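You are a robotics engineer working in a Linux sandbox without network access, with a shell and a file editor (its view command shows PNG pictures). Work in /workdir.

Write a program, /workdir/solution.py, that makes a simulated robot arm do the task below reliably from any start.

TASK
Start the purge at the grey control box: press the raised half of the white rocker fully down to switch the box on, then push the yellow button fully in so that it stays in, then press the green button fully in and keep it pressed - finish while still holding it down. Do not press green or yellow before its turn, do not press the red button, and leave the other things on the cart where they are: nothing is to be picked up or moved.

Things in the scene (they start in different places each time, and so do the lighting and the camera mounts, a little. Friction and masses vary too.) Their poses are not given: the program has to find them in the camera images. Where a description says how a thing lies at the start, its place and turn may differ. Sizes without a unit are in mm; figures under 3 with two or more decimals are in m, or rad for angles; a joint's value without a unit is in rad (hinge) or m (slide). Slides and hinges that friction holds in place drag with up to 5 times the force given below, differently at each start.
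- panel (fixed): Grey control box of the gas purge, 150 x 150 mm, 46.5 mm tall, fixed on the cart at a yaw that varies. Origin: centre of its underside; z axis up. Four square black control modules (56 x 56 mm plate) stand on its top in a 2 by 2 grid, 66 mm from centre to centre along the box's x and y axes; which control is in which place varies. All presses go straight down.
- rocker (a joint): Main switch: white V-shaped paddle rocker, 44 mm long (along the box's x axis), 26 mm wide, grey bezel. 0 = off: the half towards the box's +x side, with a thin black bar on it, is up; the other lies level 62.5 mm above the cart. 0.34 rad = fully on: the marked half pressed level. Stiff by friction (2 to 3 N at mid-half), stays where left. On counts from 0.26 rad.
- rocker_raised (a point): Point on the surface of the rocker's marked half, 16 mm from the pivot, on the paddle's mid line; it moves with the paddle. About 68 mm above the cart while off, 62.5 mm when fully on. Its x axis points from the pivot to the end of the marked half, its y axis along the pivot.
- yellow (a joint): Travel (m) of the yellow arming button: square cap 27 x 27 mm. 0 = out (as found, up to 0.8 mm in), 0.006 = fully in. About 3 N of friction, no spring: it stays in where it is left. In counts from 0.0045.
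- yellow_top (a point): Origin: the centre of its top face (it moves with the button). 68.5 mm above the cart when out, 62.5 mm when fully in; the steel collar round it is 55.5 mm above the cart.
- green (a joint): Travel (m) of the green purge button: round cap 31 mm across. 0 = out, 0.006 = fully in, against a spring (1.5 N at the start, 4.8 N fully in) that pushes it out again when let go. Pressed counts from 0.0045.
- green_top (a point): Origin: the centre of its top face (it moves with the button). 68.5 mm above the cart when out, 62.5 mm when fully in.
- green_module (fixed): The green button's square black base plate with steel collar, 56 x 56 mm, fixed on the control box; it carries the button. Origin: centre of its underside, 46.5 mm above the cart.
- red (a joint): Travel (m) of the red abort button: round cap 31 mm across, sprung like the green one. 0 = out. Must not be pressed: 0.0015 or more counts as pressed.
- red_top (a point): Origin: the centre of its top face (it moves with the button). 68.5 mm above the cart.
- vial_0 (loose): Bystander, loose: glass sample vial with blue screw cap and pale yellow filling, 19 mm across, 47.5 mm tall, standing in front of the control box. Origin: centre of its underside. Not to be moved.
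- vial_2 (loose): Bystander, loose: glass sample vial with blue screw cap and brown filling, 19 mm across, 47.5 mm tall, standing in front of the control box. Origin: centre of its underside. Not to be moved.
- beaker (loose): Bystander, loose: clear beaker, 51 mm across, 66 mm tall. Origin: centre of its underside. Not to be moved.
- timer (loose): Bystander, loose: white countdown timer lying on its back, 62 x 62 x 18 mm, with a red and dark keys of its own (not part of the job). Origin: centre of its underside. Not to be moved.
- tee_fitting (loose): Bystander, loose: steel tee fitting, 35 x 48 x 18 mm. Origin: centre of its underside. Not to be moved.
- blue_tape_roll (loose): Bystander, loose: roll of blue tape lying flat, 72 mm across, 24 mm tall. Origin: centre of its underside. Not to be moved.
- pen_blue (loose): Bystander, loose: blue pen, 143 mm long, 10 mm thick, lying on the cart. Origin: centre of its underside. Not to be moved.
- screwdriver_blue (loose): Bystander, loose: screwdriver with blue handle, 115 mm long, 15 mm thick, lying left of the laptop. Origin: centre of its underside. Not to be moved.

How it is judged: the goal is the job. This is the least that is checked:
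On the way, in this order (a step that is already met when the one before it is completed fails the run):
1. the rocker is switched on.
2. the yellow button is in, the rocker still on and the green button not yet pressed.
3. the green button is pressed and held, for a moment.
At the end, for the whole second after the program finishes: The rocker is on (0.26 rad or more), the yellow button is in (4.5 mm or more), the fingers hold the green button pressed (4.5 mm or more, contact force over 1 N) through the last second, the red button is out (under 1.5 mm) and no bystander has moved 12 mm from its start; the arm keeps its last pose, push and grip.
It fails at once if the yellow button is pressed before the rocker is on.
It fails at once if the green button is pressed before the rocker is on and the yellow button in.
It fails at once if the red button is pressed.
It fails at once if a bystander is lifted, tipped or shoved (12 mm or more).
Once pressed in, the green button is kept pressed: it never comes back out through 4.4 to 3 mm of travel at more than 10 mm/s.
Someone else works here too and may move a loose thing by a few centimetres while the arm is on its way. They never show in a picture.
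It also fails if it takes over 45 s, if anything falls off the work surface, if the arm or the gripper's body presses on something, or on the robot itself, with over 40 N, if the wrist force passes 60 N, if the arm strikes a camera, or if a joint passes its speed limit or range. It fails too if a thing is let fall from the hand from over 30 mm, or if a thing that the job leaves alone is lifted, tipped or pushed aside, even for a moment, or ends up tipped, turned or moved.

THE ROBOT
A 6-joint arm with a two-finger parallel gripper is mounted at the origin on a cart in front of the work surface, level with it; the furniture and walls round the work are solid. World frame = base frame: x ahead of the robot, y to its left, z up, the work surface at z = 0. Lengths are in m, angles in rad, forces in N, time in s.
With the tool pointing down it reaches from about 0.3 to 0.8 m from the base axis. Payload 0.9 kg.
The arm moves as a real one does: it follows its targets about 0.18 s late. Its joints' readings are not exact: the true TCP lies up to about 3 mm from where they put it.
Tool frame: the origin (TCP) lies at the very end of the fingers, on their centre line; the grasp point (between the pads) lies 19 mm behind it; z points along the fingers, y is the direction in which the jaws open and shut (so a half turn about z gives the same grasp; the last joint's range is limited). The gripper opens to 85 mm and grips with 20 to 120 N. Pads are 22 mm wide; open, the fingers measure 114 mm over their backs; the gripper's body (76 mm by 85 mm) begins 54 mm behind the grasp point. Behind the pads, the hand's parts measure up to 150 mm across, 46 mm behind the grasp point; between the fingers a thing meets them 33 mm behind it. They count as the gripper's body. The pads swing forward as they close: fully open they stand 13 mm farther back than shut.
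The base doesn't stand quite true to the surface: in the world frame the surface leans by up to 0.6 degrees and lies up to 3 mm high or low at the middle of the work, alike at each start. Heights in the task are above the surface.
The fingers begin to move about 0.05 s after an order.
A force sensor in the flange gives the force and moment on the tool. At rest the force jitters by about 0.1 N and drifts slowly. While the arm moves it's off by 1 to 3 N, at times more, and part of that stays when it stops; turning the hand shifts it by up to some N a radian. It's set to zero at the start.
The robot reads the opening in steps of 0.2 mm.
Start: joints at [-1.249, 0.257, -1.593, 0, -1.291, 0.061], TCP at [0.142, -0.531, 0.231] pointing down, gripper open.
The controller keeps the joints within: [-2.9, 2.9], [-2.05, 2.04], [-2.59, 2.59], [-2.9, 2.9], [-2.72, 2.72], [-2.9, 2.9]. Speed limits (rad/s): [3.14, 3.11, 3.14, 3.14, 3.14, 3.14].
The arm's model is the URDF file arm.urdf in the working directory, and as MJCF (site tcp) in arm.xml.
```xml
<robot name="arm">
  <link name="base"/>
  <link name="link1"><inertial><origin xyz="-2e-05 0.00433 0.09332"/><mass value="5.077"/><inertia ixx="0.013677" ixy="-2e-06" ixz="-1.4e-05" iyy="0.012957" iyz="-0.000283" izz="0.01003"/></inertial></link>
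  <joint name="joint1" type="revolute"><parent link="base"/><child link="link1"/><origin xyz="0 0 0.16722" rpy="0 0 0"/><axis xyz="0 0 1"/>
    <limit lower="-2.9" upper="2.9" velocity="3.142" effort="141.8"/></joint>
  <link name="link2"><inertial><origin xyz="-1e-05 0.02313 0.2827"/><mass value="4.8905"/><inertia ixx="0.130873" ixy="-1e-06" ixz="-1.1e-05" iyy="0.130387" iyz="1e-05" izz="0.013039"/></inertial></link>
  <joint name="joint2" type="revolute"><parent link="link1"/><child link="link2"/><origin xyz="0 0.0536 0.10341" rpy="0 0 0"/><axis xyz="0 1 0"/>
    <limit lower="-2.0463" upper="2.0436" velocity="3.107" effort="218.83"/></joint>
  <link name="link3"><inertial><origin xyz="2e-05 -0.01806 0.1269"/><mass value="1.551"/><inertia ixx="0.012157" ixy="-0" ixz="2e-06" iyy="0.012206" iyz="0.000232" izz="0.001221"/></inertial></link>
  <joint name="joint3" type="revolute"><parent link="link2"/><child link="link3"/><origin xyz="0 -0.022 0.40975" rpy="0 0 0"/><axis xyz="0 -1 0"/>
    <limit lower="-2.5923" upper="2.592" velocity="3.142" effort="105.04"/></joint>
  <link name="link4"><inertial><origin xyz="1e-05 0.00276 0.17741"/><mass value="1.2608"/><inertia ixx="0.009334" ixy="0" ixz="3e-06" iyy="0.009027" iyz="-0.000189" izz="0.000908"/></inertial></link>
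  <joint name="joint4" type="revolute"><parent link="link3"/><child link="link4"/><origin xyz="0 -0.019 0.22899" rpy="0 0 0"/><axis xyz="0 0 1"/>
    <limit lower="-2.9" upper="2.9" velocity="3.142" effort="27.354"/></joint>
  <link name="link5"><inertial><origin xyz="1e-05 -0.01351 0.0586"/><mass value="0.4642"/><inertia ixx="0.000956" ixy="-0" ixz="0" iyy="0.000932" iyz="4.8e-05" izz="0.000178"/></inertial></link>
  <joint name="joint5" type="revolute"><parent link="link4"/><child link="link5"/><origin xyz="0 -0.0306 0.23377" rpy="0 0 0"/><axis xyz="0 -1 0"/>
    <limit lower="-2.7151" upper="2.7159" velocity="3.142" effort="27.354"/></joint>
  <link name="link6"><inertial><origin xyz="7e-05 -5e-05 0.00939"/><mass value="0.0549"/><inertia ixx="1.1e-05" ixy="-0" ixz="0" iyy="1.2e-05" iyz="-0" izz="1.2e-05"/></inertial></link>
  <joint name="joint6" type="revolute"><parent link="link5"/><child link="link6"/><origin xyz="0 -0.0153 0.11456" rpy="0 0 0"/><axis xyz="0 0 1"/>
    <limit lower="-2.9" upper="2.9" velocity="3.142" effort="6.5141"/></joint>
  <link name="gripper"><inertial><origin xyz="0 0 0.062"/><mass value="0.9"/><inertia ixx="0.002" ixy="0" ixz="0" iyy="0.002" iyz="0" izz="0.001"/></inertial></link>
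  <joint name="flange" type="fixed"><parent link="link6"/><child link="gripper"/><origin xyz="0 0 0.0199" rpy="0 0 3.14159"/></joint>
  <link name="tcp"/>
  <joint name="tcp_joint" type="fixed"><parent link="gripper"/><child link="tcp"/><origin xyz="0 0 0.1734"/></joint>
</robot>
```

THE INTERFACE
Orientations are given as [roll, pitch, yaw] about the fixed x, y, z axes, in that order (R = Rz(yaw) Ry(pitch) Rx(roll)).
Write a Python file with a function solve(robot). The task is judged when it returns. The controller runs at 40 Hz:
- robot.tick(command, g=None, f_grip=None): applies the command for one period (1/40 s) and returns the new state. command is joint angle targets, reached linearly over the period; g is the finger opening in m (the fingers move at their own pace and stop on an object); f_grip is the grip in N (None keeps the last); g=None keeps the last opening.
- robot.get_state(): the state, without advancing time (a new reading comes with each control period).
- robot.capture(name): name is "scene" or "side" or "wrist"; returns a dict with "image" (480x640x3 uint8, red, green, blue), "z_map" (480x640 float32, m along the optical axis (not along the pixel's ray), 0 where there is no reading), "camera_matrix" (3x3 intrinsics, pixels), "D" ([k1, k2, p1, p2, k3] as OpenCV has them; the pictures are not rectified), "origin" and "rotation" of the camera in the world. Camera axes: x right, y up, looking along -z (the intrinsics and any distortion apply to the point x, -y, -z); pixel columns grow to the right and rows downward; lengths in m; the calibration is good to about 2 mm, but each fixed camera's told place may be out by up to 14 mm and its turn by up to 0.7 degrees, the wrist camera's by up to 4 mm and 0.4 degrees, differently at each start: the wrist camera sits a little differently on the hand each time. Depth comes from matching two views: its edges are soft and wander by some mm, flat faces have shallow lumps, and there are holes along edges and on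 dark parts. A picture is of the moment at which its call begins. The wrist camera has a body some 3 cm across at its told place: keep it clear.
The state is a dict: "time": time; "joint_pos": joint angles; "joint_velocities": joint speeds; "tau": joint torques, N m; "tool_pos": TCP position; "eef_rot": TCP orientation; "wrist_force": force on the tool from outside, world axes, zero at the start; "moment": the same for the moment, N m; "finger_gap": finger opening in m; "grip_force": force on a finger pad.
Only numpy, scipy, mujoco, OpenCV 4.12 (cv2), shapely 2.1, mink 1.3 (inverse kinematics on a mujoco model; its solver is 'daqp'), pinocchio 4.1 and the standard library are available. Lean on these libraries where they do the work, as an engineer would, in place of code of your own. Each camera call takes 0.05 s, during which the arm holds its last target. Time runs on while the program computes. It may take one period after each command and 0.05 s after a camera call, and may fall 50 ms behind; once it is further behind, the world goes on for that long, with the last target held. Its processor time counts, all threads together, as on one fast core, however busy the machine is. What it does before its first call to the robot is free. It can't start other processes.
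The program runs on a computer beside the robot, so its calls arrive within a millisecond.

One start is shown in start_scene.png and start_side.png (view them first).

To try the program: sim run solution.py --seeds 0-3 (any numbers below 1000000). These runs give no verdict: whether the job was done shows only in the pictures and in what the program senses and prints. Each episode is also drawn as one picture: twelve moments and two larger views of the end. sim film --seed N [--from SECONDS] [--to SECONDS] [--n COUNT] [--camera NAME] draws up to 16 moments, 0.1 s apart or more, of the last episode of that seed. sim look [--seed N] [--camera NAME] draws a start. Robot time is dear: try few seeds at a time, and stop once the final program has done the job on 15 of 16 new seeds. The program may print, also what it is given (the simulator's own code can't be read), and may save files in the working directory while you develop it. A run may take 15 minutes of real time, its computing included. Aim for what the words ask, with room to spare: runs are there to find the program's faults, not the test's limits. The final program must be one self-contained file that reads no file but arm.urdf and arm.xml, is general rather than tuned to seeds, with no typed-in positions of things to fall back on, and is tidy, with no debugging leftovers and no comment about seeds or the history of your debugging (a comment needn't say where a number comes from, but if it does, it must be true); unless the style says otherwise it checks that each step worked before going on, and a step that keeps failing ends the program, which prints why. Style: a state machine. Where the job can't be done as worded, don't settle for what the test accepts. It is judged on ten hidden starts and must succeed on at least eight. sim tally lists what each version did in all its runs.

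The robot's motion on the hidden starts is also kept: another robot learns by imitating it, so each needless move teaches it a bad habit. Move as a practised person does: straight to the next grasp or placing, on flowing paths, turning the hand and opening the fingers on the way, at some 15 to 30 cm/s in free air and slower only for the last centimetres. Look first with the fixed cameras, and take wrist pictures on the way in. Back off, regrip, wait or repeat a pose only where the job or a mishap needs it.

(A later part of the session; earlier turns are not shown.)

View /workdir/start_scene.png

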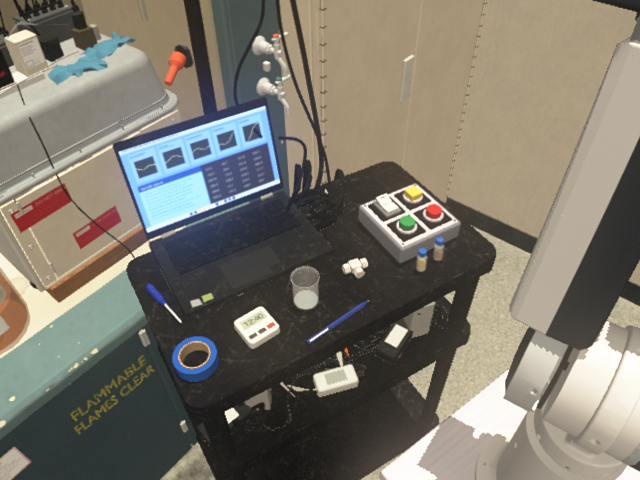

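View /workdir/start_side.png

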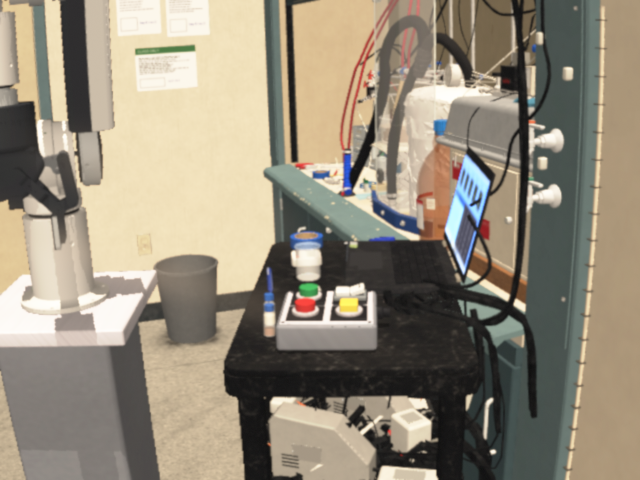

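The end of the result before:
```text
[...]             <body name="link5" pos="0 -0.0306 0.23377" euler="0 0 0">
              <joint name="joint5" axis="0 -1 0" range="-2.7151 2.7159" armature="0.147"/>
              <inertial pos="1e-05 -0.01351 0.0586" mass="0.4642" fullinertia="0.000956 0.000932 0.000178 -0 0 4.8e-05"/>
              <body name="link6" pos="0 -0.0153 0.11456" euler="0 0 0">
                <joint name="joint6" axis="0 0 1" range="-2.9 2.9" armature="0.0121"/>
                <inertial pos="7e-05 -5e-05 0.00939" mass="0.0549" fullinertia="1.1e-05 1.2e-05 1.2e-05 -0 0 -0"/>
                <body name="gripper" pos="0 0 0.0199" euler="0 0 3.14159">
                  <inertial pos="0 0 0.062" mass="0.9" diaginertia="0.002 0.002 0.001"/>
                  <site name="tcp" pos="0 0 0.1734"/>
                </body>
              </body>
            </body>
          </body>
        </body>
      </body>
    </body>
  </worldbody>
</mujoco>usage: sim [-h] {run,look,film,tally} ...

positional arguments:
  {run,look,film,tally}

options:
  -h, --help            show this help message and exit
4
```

```bash
cd /workdir; sim run --help; sim look --help; mkdir -p dev; cat > dev/probe.py <<'E'
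import pickle, numpy as np, time, os
def solve(robot):
    s=robot.get_state(); print(s)
    d={n:robot.capture(n) for n in ("scene","side","wrist")}
    for n,c in d.items(): print(n,c["origin"],c["rotation"],c["camera_matrix"],c["D"])
    d["state"]=s
    pickle.dump(d,open("/workdir/dev/start_%d.pkl"%int(time.time()*1000),"wb"))
E
sim run dev/probe.py --seeds 0-3; ls dev pics
```

```text
usage: sim run [-h] [--seeds SEEDS] [--film] program

positional arguments:
  program

options:
  -h, --help     show this help message and exit
  --seeds SEEDS
  --film
usage: sim look [-h] [--seed SEED] [--camera CAMERA]

options:
  -h, --help       show this help message and exit
  --seed SEED
  --camera CAMERA
seed 0: ran (1.45 s)
  peaks (forces smoothed over 0.04 s; joint_speed as a share of its limit): {'wrist_N': 0.01, 'joint_speed': 0.0}
  printed:
    {'time': 0.0, 'joint_pos': array([-1.24940493e+00,  2.57658565e-01, -1.59395998e+00,  7.03489309e-05,
           -1.29109757e+00,  6.05868739e-02]), 'joint_velocities': array([ 0.00028961, -0.00035992, -0.00061219, -0.00064869, -0.00119903,
           -0.00033927]), 'tau': array([  0.04366244, -20.66782683,  12.84539535,  -0.62467974,
            -0.02685078,   0.02153439]), 'tool_pos': array([ 0.14175116, -0.53111467,  0.23073897]), 'eef_rot': array([ 3.14159210e+00,  1.12550191e-03, -1.31001126e+00]), 'wrist_force': array([0., 0., 0.]), 'moment': array([-6.21704036e-05, -8.74757440e-04,  5.29149873e-04]), 'grip_force': 0.0, 'finger_gap': 0.08535999999999999}
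    scene [-0.04490758  0.36856783  0.70630274] [ 0.79568767  0.02081433 -2.20721586] [[516.00562124   0.         319.46007005]
     [  0.         516.00562124 236.74417609]
     [  0.           0.           1.        ]] [-0.07574756  0.          0.          0.          0.        ]
    side [ 0.45667381 -1.2496916   0.4520888 ] [ 1.27519503  0.02511374 -0.04591039] [[720.65346957   0.         327.96621454]
     [  0.         720.65346957 240.11268094]
     [  0.           0.           1.        ]] [-0.24230012  0.          0.          0.          0.        ]
    wrist [ 0.1527369  -0.59665366  0.3740427 ] [-2.66101978e-01  3.33726817e-04 -2.88027000e+00] [[518.30186678   0.         319.16555411]
     [  0.         518.30186678 237.28851703]
     [  0.           0.           1.        ]] [-0.09003942  0.          0.          0.          0.        ]
seed 1: ran (1.45 s)
  peaks (forces smoothed over 0.04 s; joint_speed as a share of its limit): {'wrist_N': 0.01, 'joint_speed': 0.0}
  printed:
    {'time': 0.0, 'joint_pos': array([-1.24939882e+00,  2.57664163e-01, -1.59396850e+00,  6.42690540e-05,
           -1.29109585e+00,  6.06030300e-02]), 'joint_velocities': array([-0.00037904,  0.00011143, -0.00046958, -0.00028651,  0.0006616 ,
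            0.00050441]), 'tau': array([  0.05533541, -20.73841319,  12.87203712,  -0.61668575,
             0.03263206,   0.05012997]), 'tool_pos': array([ 0.14175164, -0.53111121,  0.23073239]), 'eef_rot': array([ 3.14158550e+00,  1.13751568e-03, -1.31001963e+00]), 'wrist_force': array([0., 0., 0.]), 'moment': array([0.01013894, 0.0067589 , 0.00382046]), 'grip_force': 0.0, 'finger_gap': 0.08535999999999999}
    scene [-0.02526476  0.38927015  0.70127276] [ 0.80604644  0.00625821 -2.14943418] [[516.00562124   0.         319.46007005]
     [  0.         516.00562124 236.74417609]
     [  0.           0.           1.        ]] [-0.07574756  0.          0.          0.          0.        ]
    side [ 0.47442722 -1.24543852  0.47627487] [ 1.23733014  0.0112734  -0.03334148] [[720.65346957   0.         327.96621454]
     [  0.         720.65346957 240.11268094]
     [  0.           0.           1.        ]] [-0.24230012  0.          0.          0.          0.        ]
    wrist [ 0.15273378 -0.59665418  0.37404401] [-2.66101978e-01  3.33726817e-04 -2.88027000e+00] [[518.30186678   0.         319.16555411]
     [  0.         518.30186678 237.28851703]
     [  0.           0.           1.        ]] [-0.09003942  0.          0.          0.          0.        ]
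seed 2: ran (1.45 s)
  peaks (forces smoothed over 0.04 s; joint_speed as a share of its limit): {'wrist_N': 0.01, 'joint_speed': 0.0}
  printed:
    {'time': 0.0, 'joint_pos': array([-1.24939060e+00,  2.57664372e-01, -1.59396457e+00,  6.97793403e-05,
           -1.29110249e+00,  6.06079303e-02]), 'joint_velocities': array([-0.00049962, -0.00049226,  0.00097098,  0.0001026 ,  0.00019309,
           -0.00105025]), 'tau': array([  0.04385582, -20.78586212,  12.84329175,  -0.62575283,
            -0.02196644,  -0.03877186]), 'tool_pos': array([ 0.14175743, -0.53110914,  0.23073378]), 'eef_rot': array([ 3.14159060e+00,  1.14075708e-03, -1.31001783e+00]), 'wrist_force': array([0., 0., 0.]), 'moment': array([-0.00015564,  0.00147297,  0.00111075]), 'grip_force': 0.0, 'finger_gap': 0.08535999999999999}
    scene [-0.05213749  0.37471616  0.70692392] [ 0.79669761  0.0030585  -2.16564169] [[516.00562124   0.         319.46007005]
     [  0.         516.00562124 236.74417609]
     [  0.           0.           1.        ]] [-0.07574756  0.          0.          0.          0.        ]
    side [ 0.48172702 -1.24557622  0.47279312] [ 1.276275    0.00943505 -0.03838267] [[720.65346957   0.         327.96621454]
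     [  0.         720.65346957 240.11268094]
     [  0.           0.           1.        ]] [-0.24230012  0.          0.          0.          0.        ]
    wrist [ 0.15272966 -0.59665514  0.37404579] [-2.66101978e-01  3.33726817e-04 -2.88027000e+00] [[518.30186678   0.         319.16555411]
     [  0.         518.30186678 237.28851703]
     [  0.           0.           1.        ]] [-0.09003942  0.          0.          0.          0.        ]
seed 3: ran (1.45 s)
  peaks (forces smoothed over 0.04 s; joint_speed as a share of its limit): {'wrist_N': 0.01, 'joint_speed': 0.0}
  printed:
    {'time': 0.0, 'joint_pos': array([-1.24939652e+00,  2.57663273e-01, -1.59397067e+00,  6.90852056e-05,
           -1.29108763e+00,  6.05998116e-02]), 'joint_velocities': array([-0.00065885,  0.0004241 ,  0.00046192,  0.00029507, -0.00058381,
           -0.00082318]), 'tau': array([-1.19708145e-03, -2.08655811e+01,  1.28311648e+01, -5.65362235e-01,
            3.43478250e-03, -7.71651609e-03]), 'tool_pos': array([ 0.14175471, -0.53111192,  0.23073169]), 'eef_rot': array([ 3.14159054e+00,  1.13087028e-03, -1.31001545e+00]), 'wrist_force': array([0., 0., 0.]), 'moment': array([-0.00798182,  0.00125017,  0.00608474]), 'grip_force': 0.0, 'finger_gap': 0.08535999999999999}
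    scene [-0.03999185  0.38821763  0.71174128] [ 0.8029785  -0.02090818 -2.13244387] [[516.00562124   0.         319.46007005]
     [  0.         516.00562124 236.74417609]
     [  0.           0.           1.        ]] [-0.07574756  0.          0.          0.          0.        ]
    side [ 0.45606878 -1.24446824  0.4708272 ] [ 1.24645867 -0.0318244  -0.04467056] [[720.65346957   0.         327.96621454]
     [  0.         720.65346957 240.11268094]
     [  0.           0.           1.        ]] [-0.24230012  0.          0.          0.          0.        ]
    wrist [ 0.15273457 -0.59665324  0.37404348] [-2.66101978e-01  3.33726817e-04 -2.88027000e+00] [[518.30186678   0.         319.16555411]
     [  0.         518.30186678 237.28851703]
     [  0.           0.           1.        ]] [-0.09003942  0.          0.          0.          0.        ]
4 run
dev:
probe.py
start_1799222021870.pkl
start_1799222022244.pkl
start_1799222022600.pkl
start_1799222022845.pkl

pics:
```

```bash
cd /workdir; cat > dev/v.py <<'E'
import pickle,glob,cv2,numpy as np
from scipy.spatial.transform import Rotation as Ro
def cloud(c):
    v,u=np.mgrid[:480,:640]
    n=cv2.undistortPoints(np.stack([u,v],-1).reshape(-1,1,2).astype(np.float32),np.array(c["camera_matrix"]),np.array(c["D"])).reshape(480,640,2)
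    z=c["z_map"]; P=np.stack([n[...,0]*z,-n[...,1]*z,-z],-1)
    return P@Ro.from_euler("xyz",c["rotation"]).as_matrix().T+c["origin"]
if __name__=="__main__":
  rows=[];full=[]
  for f in sorted(glob.glob("dev/start_*.pkl")):
    d=pickle.load(open(f,"rb")); r=[]
    for n,(x,y) in (("scene",(330,150)),("side",(250,250))):
        c=d[n];P=cloud(c)
        h=cv2.applyColorMap(np.clip((P[...,2]+.02)/.11*255,0,255).astype(np.uint8),cv2.COLORMAP_JET);h[c["z_map"]==0]=0
        for im in (c["image"][...,::-1],h): r.append(cv2.resize(im[y:y+130,x:x+160],None,fx=3,fy=3,interpolation=cv2.INTER_NEAREST))
    rows.append(np.hstack(r)); full.append(np.hstack([d[n]["image"][...,::-1] for n in ("scene","side","wrist")]))
  cv2.imwrite("dev/a.png",np.vstack(rows));cv2.imwrite("dev/b.png",np.vstack(full))
E
python3 dev/v.py
```

View /workdir/dev/a.png

View /workdir/dev/b.png

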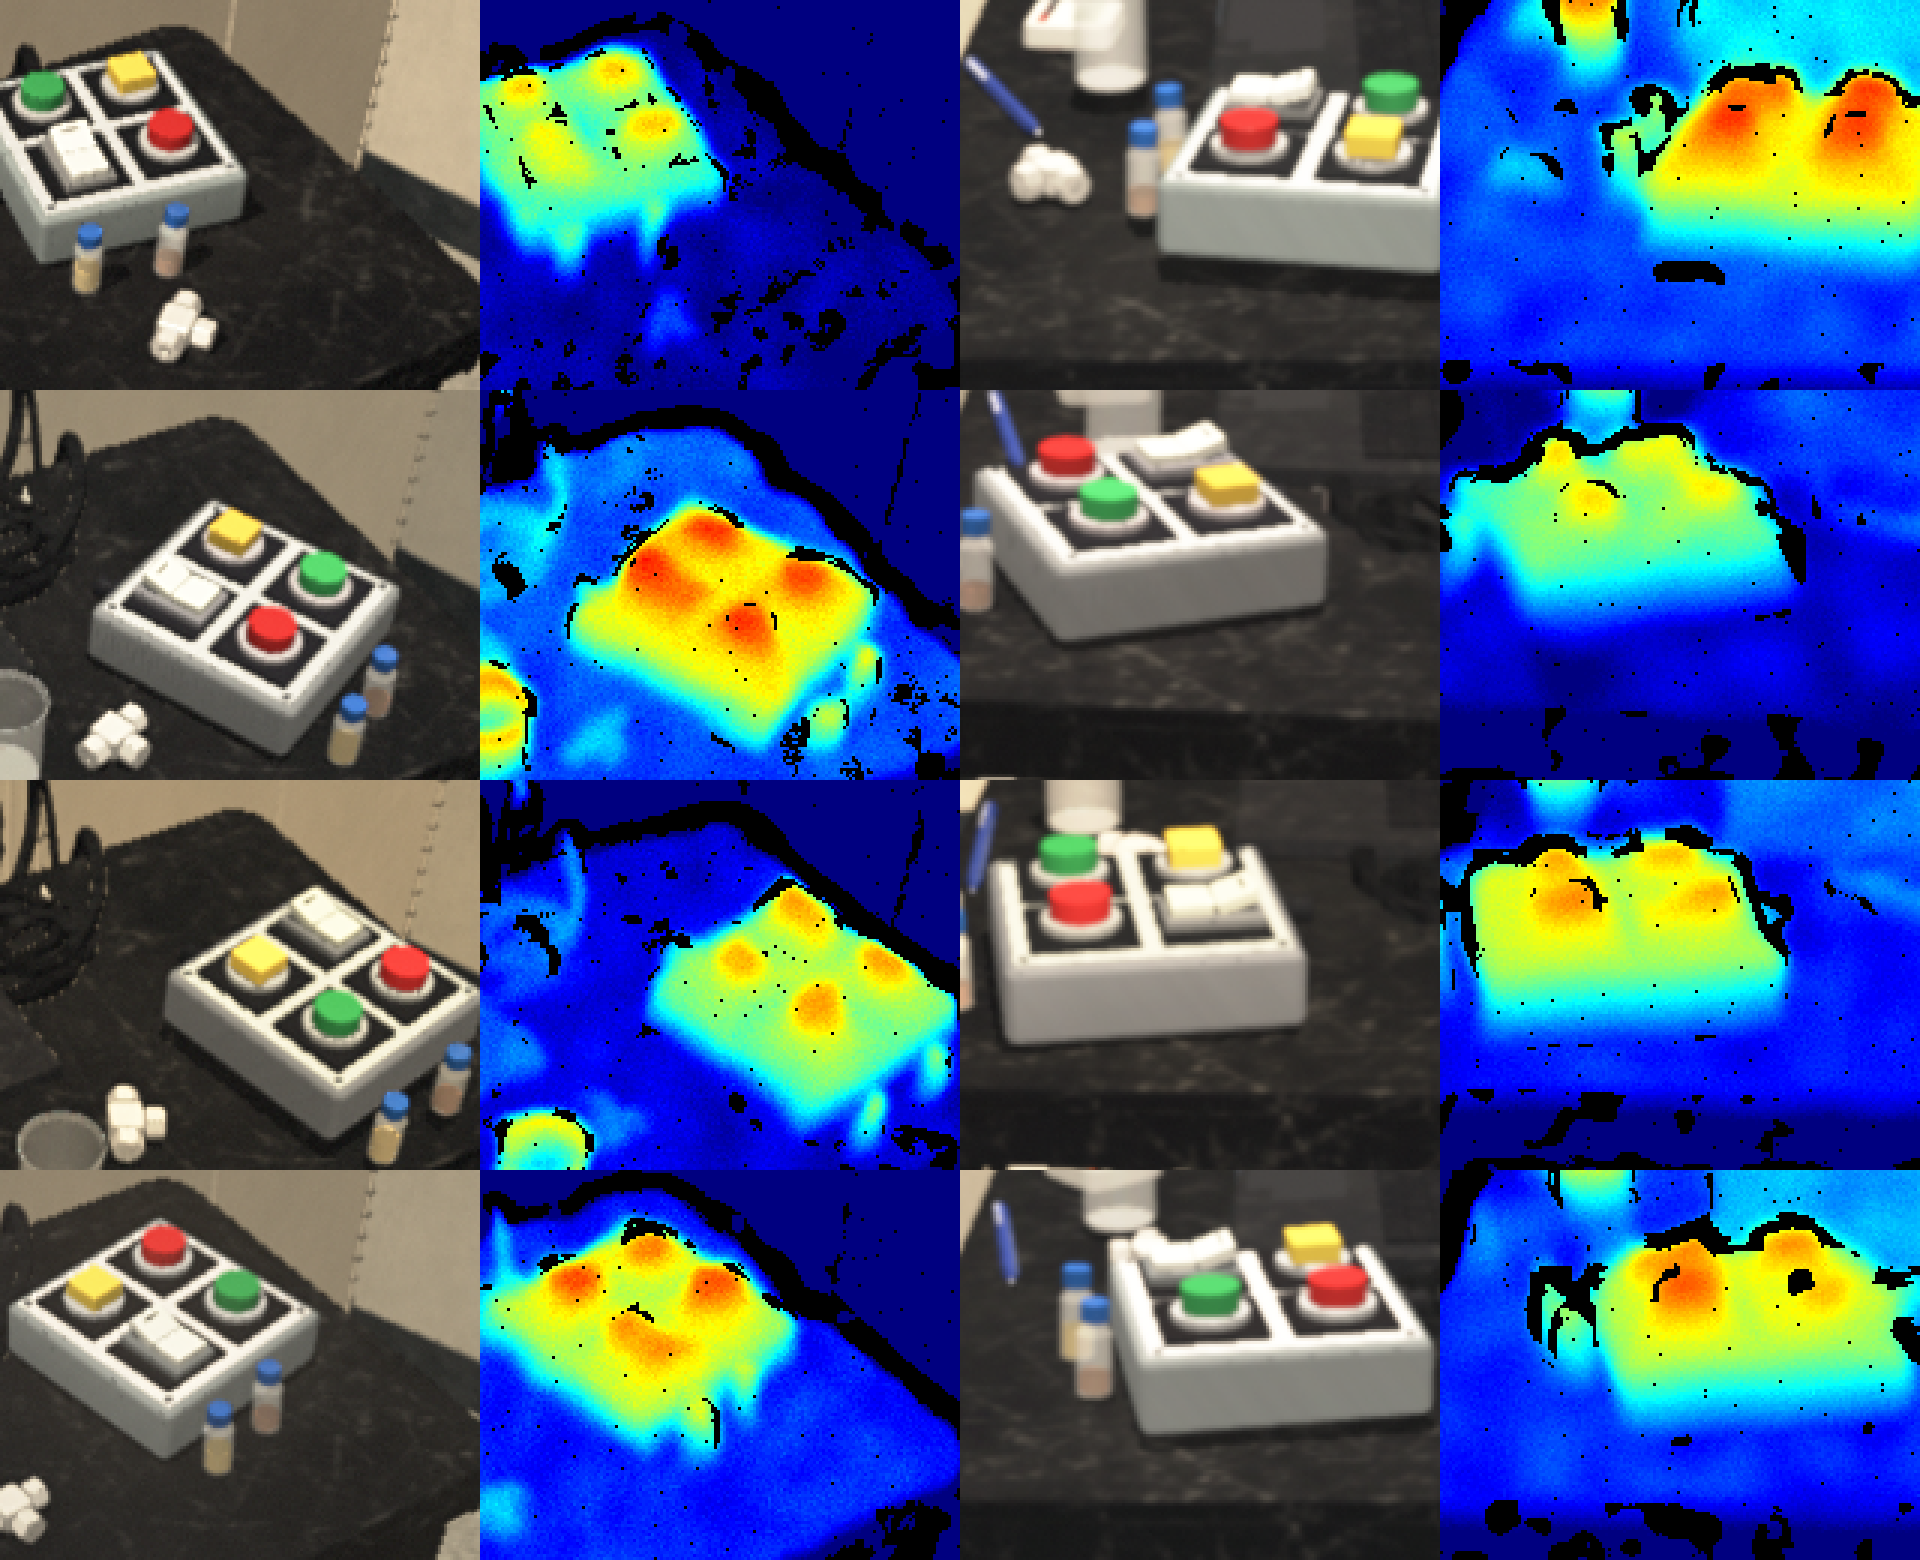

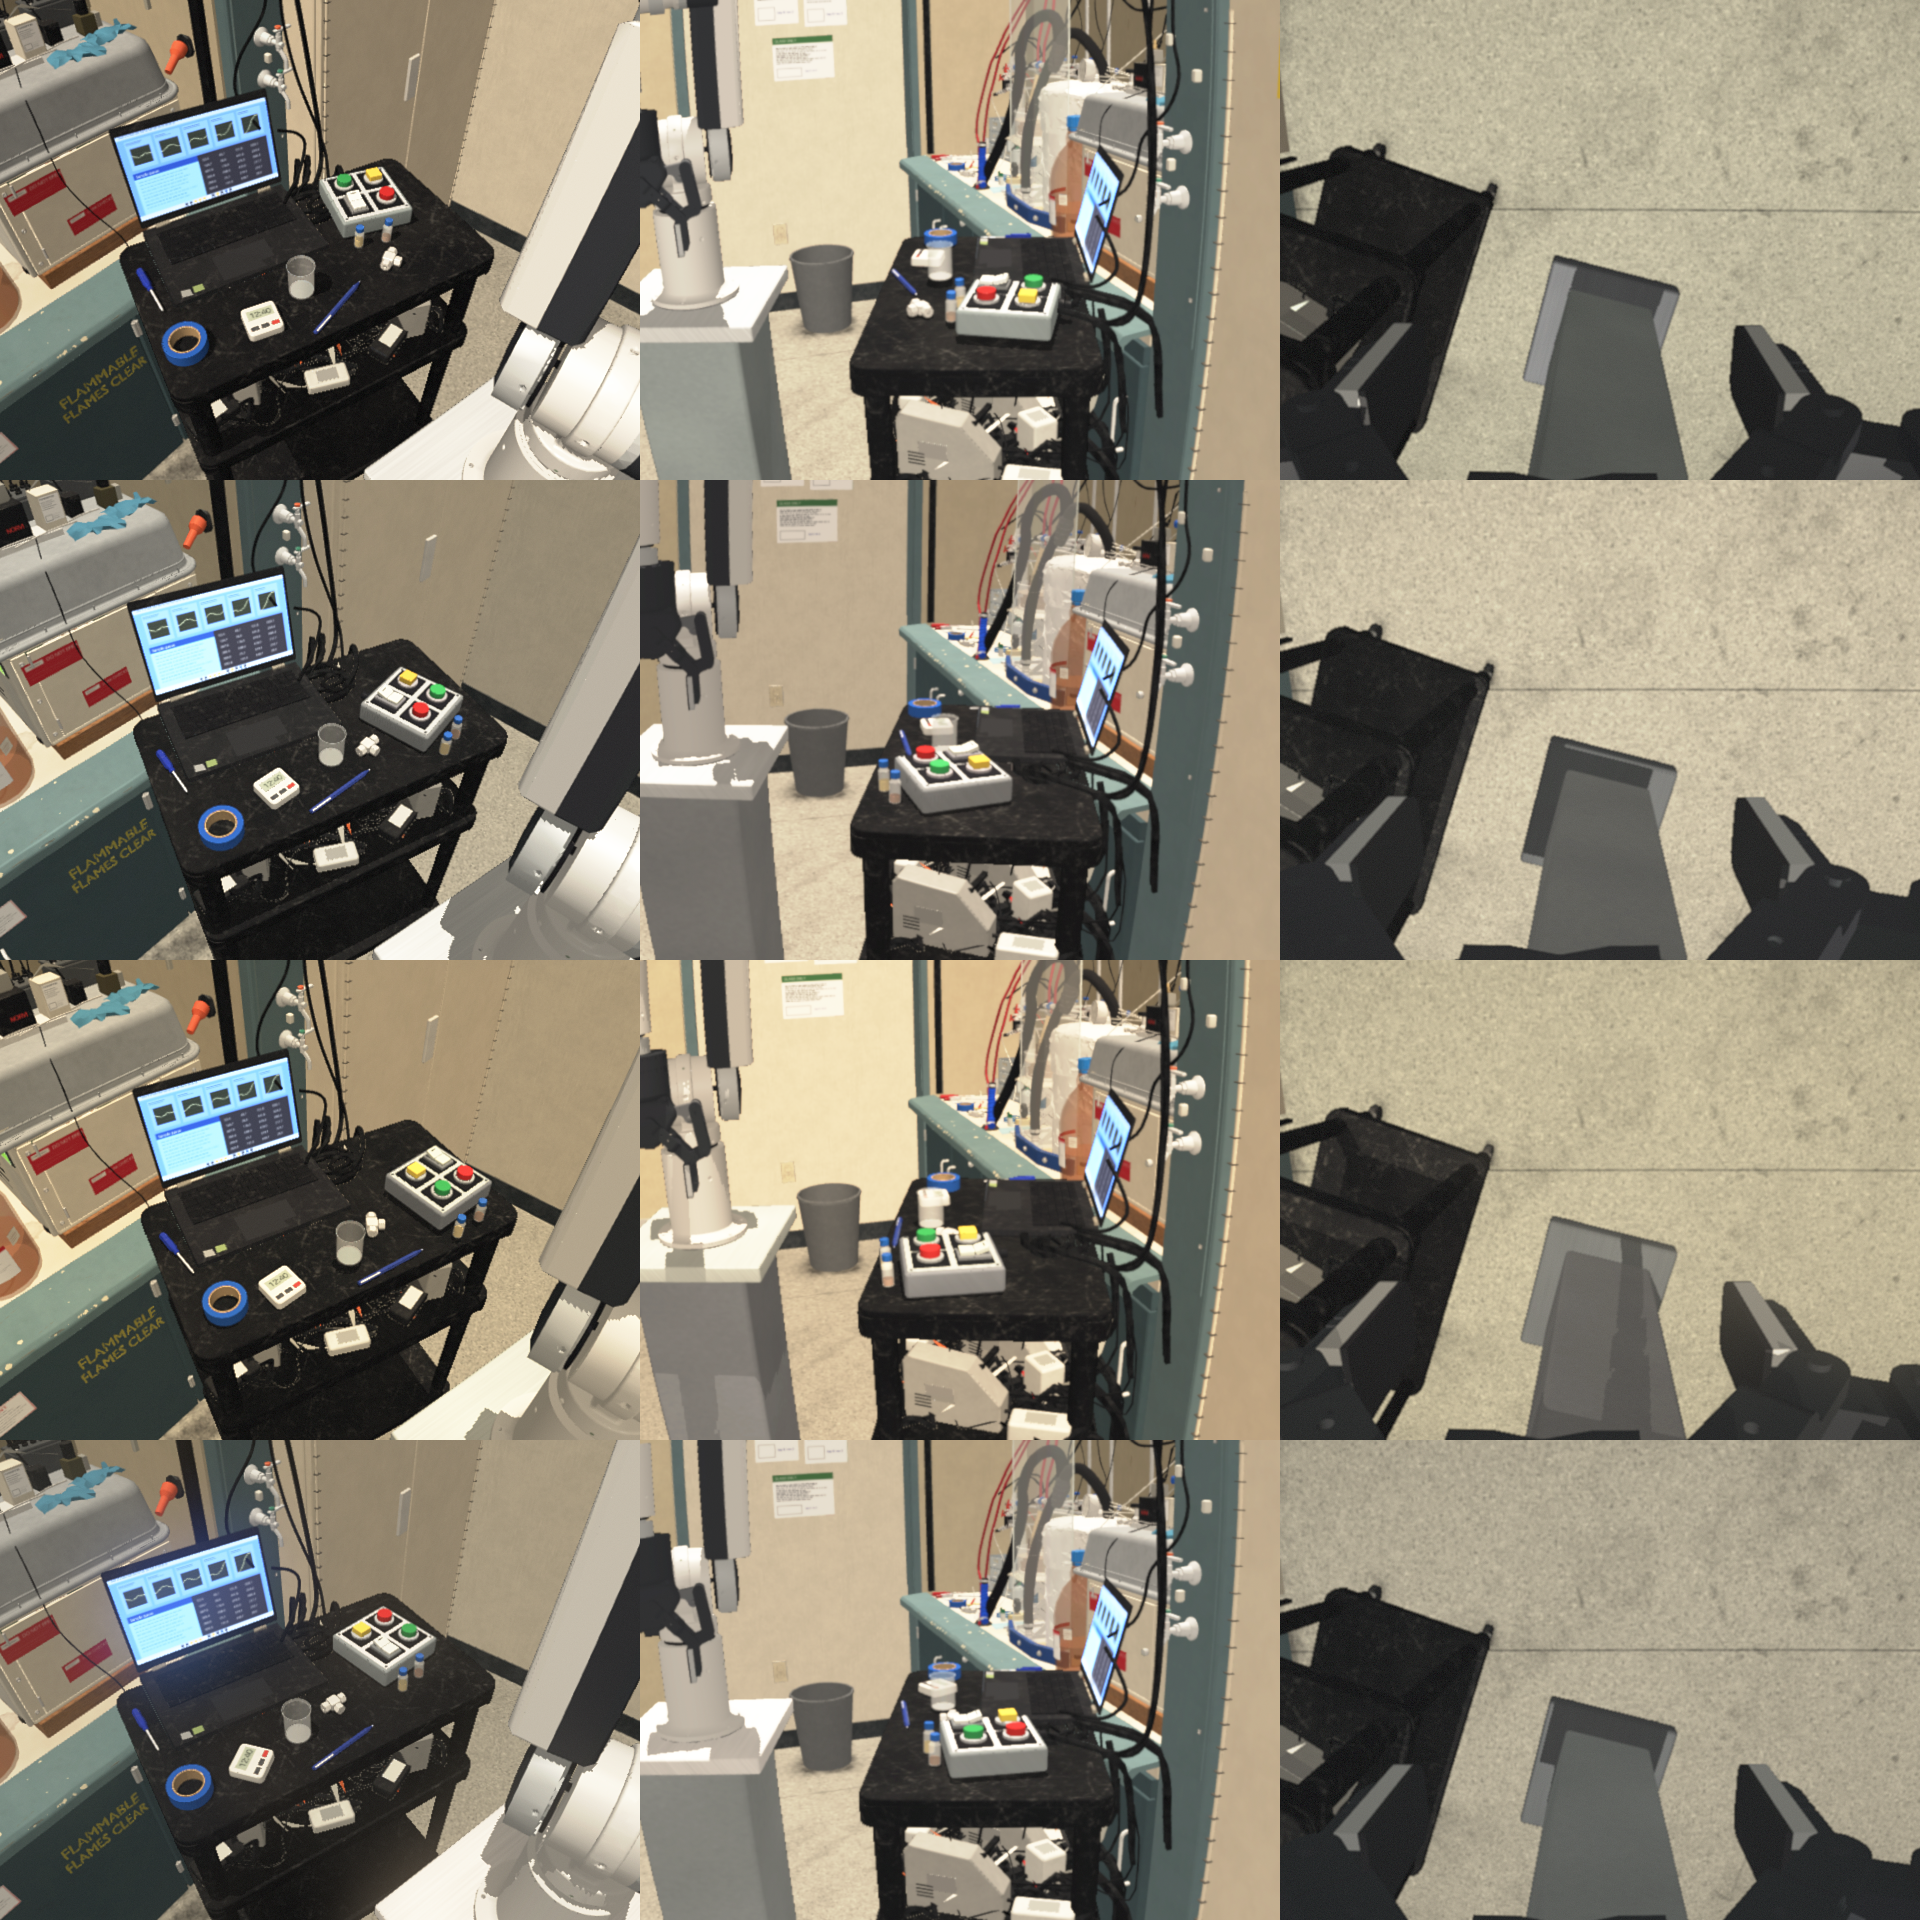

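```bash
cd /workdir; cat > dev/probe2.py <<'E'
import pickle, numpy as np, time, cv2, itertools, mujoco, mink
from scipy.spatial.transform import Rotation as Ro
def rays(c,uv):
    n=cv2.undistortPoints(np.asarray(uv,np.float64).reshape(-1,1,2),np.array(c["camera_matrix"]),np.array(c["D"])).reshape(-1,2)
    return np.c_[n[:,0],-n[:,1],-np.ones(len(n))]@Ro.from_euler("xyz",c["rotation"]).as_matrix().T
def masks(im):
    h=cv2.cvtColor(im,cv2.COLOR_RGB2HSV)
    return dict(green=cv2.inRange(h,(50,90,60),(85,255,255)),yellow=cv2.inRange(h,(18,100,110),(35,255,255)),red=cv2.inRange(h,(0,130,80),(6,255,255))|cv2.inRange(h,(170,130,80),(180,255,255)))
def coarse(c):
    out={}
    for k,m in masks(c["image"]).items():
        n,l,st,ce=cv2.connectedComponentsWithStats(m); out[k]=[]
        for i in range(1,n):
            if st[i,4]<40: continue
            z=c["z_map"][l==i]; z=z[z>0]
            if len(z)<5: continue
            r=rays(c,ce[i])[0]; p=c["origin"]+r*np.median(z)
            if .03<p[2]<.1: out[k].append(c["origin"]+r*(.0655-c["origin"][2])/r[2])
    best=None
    for t in itertools.product(*out.values()):
        d=sorted((np.linalg.norm(t[i]-t[i-1]),(i+1)%3) for i in range(3))
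        e=np.abs(np.array([x[0] for x in d])-[.066,.066,.0933]).max()
        if best is None or e<best[0]: best=(e,t,d[2][1])
    e,t,k=best
    rock=sum(t)-2*t[k]
    a=t[k]-t[k-1]; yaw=(np.arctan2(a[1],a[0])+np.pi/4)%(np.pi/2)-np.pi/4
    return e,dict(zip(out,t)),rock,yaw
def solve(robot):
    m=mujoco.MjModel.from_xml_path("arm.xml"); cfg=mink.Configuration(m)
    s=robot.get_state(); cfg.update(s["joint_pos"]); task=mink.FrameTask("tcp","site",1.,1.)
    def ik(p,yaw):
        task.set_target(mink.SE3.from_rotation_and_translation(mink.SO3.from_rpy_radians(np.pi,0,yaw),p))
        for _ in range(2): cfg.integrate_inplace(mink.solve_ik(cfg,[task],1.,"daqp",1e-8),1.)
        return cfg.q
    e,caps,rock,yaw=coarse(robot.capture("scene")); print(e,caps,rock,yaw)
    log=[];pics=[]
    cur=np.r_[s["tool_pos"],s["eef_rot"][2]]
    def tick(x):
        s=robot.tick(ik(x[:3],x[3]),0.,60); log.append(np.r_[s["time"],x,s["tool_pos"],s["wrist_force"],s["finger_gap"],s["moment"]]); return s
    def cap(): pics.append((robot.get_state(),robot.capture("wrist")))
    def move(p,T,at=()):
        nonlocal cur
        g=np.r_[p,yaw-np.pi/2];n=int(T*40)
        for i in range(1,n+1):
            u=i/n; tick(cur+(g-cur)*u**3*(10-15*u+6*u*u))
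            if i in at: cap()
        cur=g
    def press():
        nonlocal cur
        for _ in range(12): s=tick(cur)
        f0=s["wrist_force"][2]
        while cur[2]>.05:
            cur[2]-=.008/40; s=tick(cur)
            if s["wrist_force"][2]-f0>20: break
        for _ in range(20): s=tick(cur)
        cap()
    ax=np.array([np.cos(yaw),np.sin(yaw),0]); r=rock+.014*ax
    t=time.process_time()
    move([*r[:2],.19],2.6,(60,70,80,90,104)); print("cpu/tick",(time.process_time()-t)/104)
    for _ in range(15): tick(cur)
    cap()
    move([*r[:2],.13],.8,(16,))
    for _ in range(15): tick(cur)
    cap()
    move([*r[:2],.085],.8)
    for _ in range(15): tick(cur)
    cap()
    pickle.dump((pics,np.array(log),caps,rock,yaw),open("/workdir/dev/w_%d.pkl"%int(time.time()*1000),"wb"))
E
python3 - <<'E'
import sys,glob,pickle;sys.path.insert(0,'dev')
from probe2 import *
np.set_printoptions(precision=4,suppress=True)
for f in sorted(glob.glob("dev/start_*.pkl")):
    d=pickle.load(open(f,"rb"))
    for n in("scene","side"): print(n,coarse(d[n]))
E
sim run dev/probe2.py --seeds 0-1
python3 - <<'E'
import glob,pickle,cv2,numpy as np
for k,f in enumerate(sorted(glob.glob("dev/w_*.pkl"))):
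    p=pickle.load(open(f,"rb"))[0]
    ims=[c["image"][...,::-1] for s,c in p]
    cv2.imwrite(f"dev/w{k}.png",np.vstack([np.hstack(ims[i:i+3]) for i in (0,3,6)]))
E
```

View /workdir/dev/w0.png

View /workdir/dev/w1.png

```text
scene (np.float64(0.0021692392785977593), {'green': array([ 0.6006, -0.1235,  0.0655]), 'yellow': array([ 0.5829, -0.1848,  0.0655]), 'red': array([ 0.5208, -0.1679,  0.0655])}, array([ 0.5385, -0.1065,  0.0655]), np.float64(-0.2799963902675151))
side (np.float64(0.004760349958014054), {'green': array([ 0.6281, -0.1358,  0.0655]), 'yellow': array([ 0.61  , -0.2042,  0.0655]), 'red': array([ 0.5468, -0.1884,  0.0655])}, array([ 0.5649, -0.12  ,  0.0655]), np.float64(-0.2586074335888724))
scene (np.float64(0.0016046600166725183), {'green': array([ 0.4647, -0.2132,  0.0655]), 'yellow': array([ 0.5264, -0.1904,  0.0655]), 'red': array([ 0.4411, -0.1499,  0.0655])}, array([ 0.5028, -0.1271,  0.0655]), np.float64(0.35644899599177204))
side (np.float64(0.0024619969528928143), {'green': array([ 0.4702, -0.2547,  0.0655]), 'yellow': array([ 0.5306, -0.2333,  0.0655]), 'red': array([ 0.4486, -0.1942,  0.0655])}, array([ 0.509 , -0.1728,  0.0655]), np.float64(0.3425828635966328))
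scene (np.float64(0.0019464843887964517), {'green': array([ 0.43  , -0.1693,  0.0655]), 'yellow': array([ 0.4936, -0.1614,  0.0655]), 'red': array([ 0.4373, -0.2339,  0.0655])}, array([ 0.5009, -0.226 ,  0.0655]), np.float64(0.11185100548523508))
side (np.float64(0.0023183826735039964), {'green': array([ 0.4384, -0.215 ,  0.0655]), 'yellow': array([ 0.5034, -0.2083,  0.0655]), 'red': array([ 0.4463, -0.2791,  0.0655])}, array([ 0.5113, -0.2725,  0.0655]), np.float64(0.12209231106269502))
scene (np.float64(0.0006056399086410841), {'green': array([ 0.4882, -0.2254,  0.0655]), 'yellow': array([ 0.5469, -0.1535,  0.0655]), 'red': array([ 0.5533, -0.2192,  0.0655])}, array([ 0.4818, -0.1597,  0.0655]), np.float64(0.09636049428089155))
side (np.float64(0.0023503188871326908), {'green': array([ 0.5009, -0.242 ,  0.0655]), 'yellow': array([ 0.5591, -0.1721,  0.0655]), 'red': array([ 0.5655, -0.2376,  0.0655])}, array([ 0.4945, -0.1766,  0.0655]), np.float64(0.09753435099368413))
seed 0: ran (7.12 s)
  peaks (forces smoothed over 0.04 s; joint_speed as a share of its limit): {'wrist_N': 1.09, 'joint_speed': 0.27}
  printed:
    0.0006056399086410841 {'green': array([ 0.48817788, -0.22537263,  0.0655    ]), 'yellow': array([ 0.54693   , -0.15350276,  0.0655    ]), 'red': array([ 0.55327968, -0.21919379,  0.0655    ])} [ 0.4818282 -0.1596816  0.0655   ] 0.09636049428089155
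    cpu/tick 0.0038056194807692314
seed 1: ran (7.12 s)
  peaks (forces smoothed over 0.04 s; joint_speed as a share of its limit): {'wrist_N': 1.07, 'joint_speed': 0.24}
  printed:
    0.0019464843887964517 {'green': array([ 0.43004046, -0.16930194,  0.0655    ]), 'yellow': array([ 0.49360043, -0.16136574,  0.0655    ]), 'red': array([ 0.43729517, -0.23389169,  0.0655    ])} [ 0.50085514 -0.2259555   0.0655    ] 0.11185100548523508
    cpu/tick 0.003815334692307693
seed 0 drawn, picture: /workdir/pics/film_6_0.png
seed 1 drawn, picture: /workdir/pics/film_6_1.png
2 run
```

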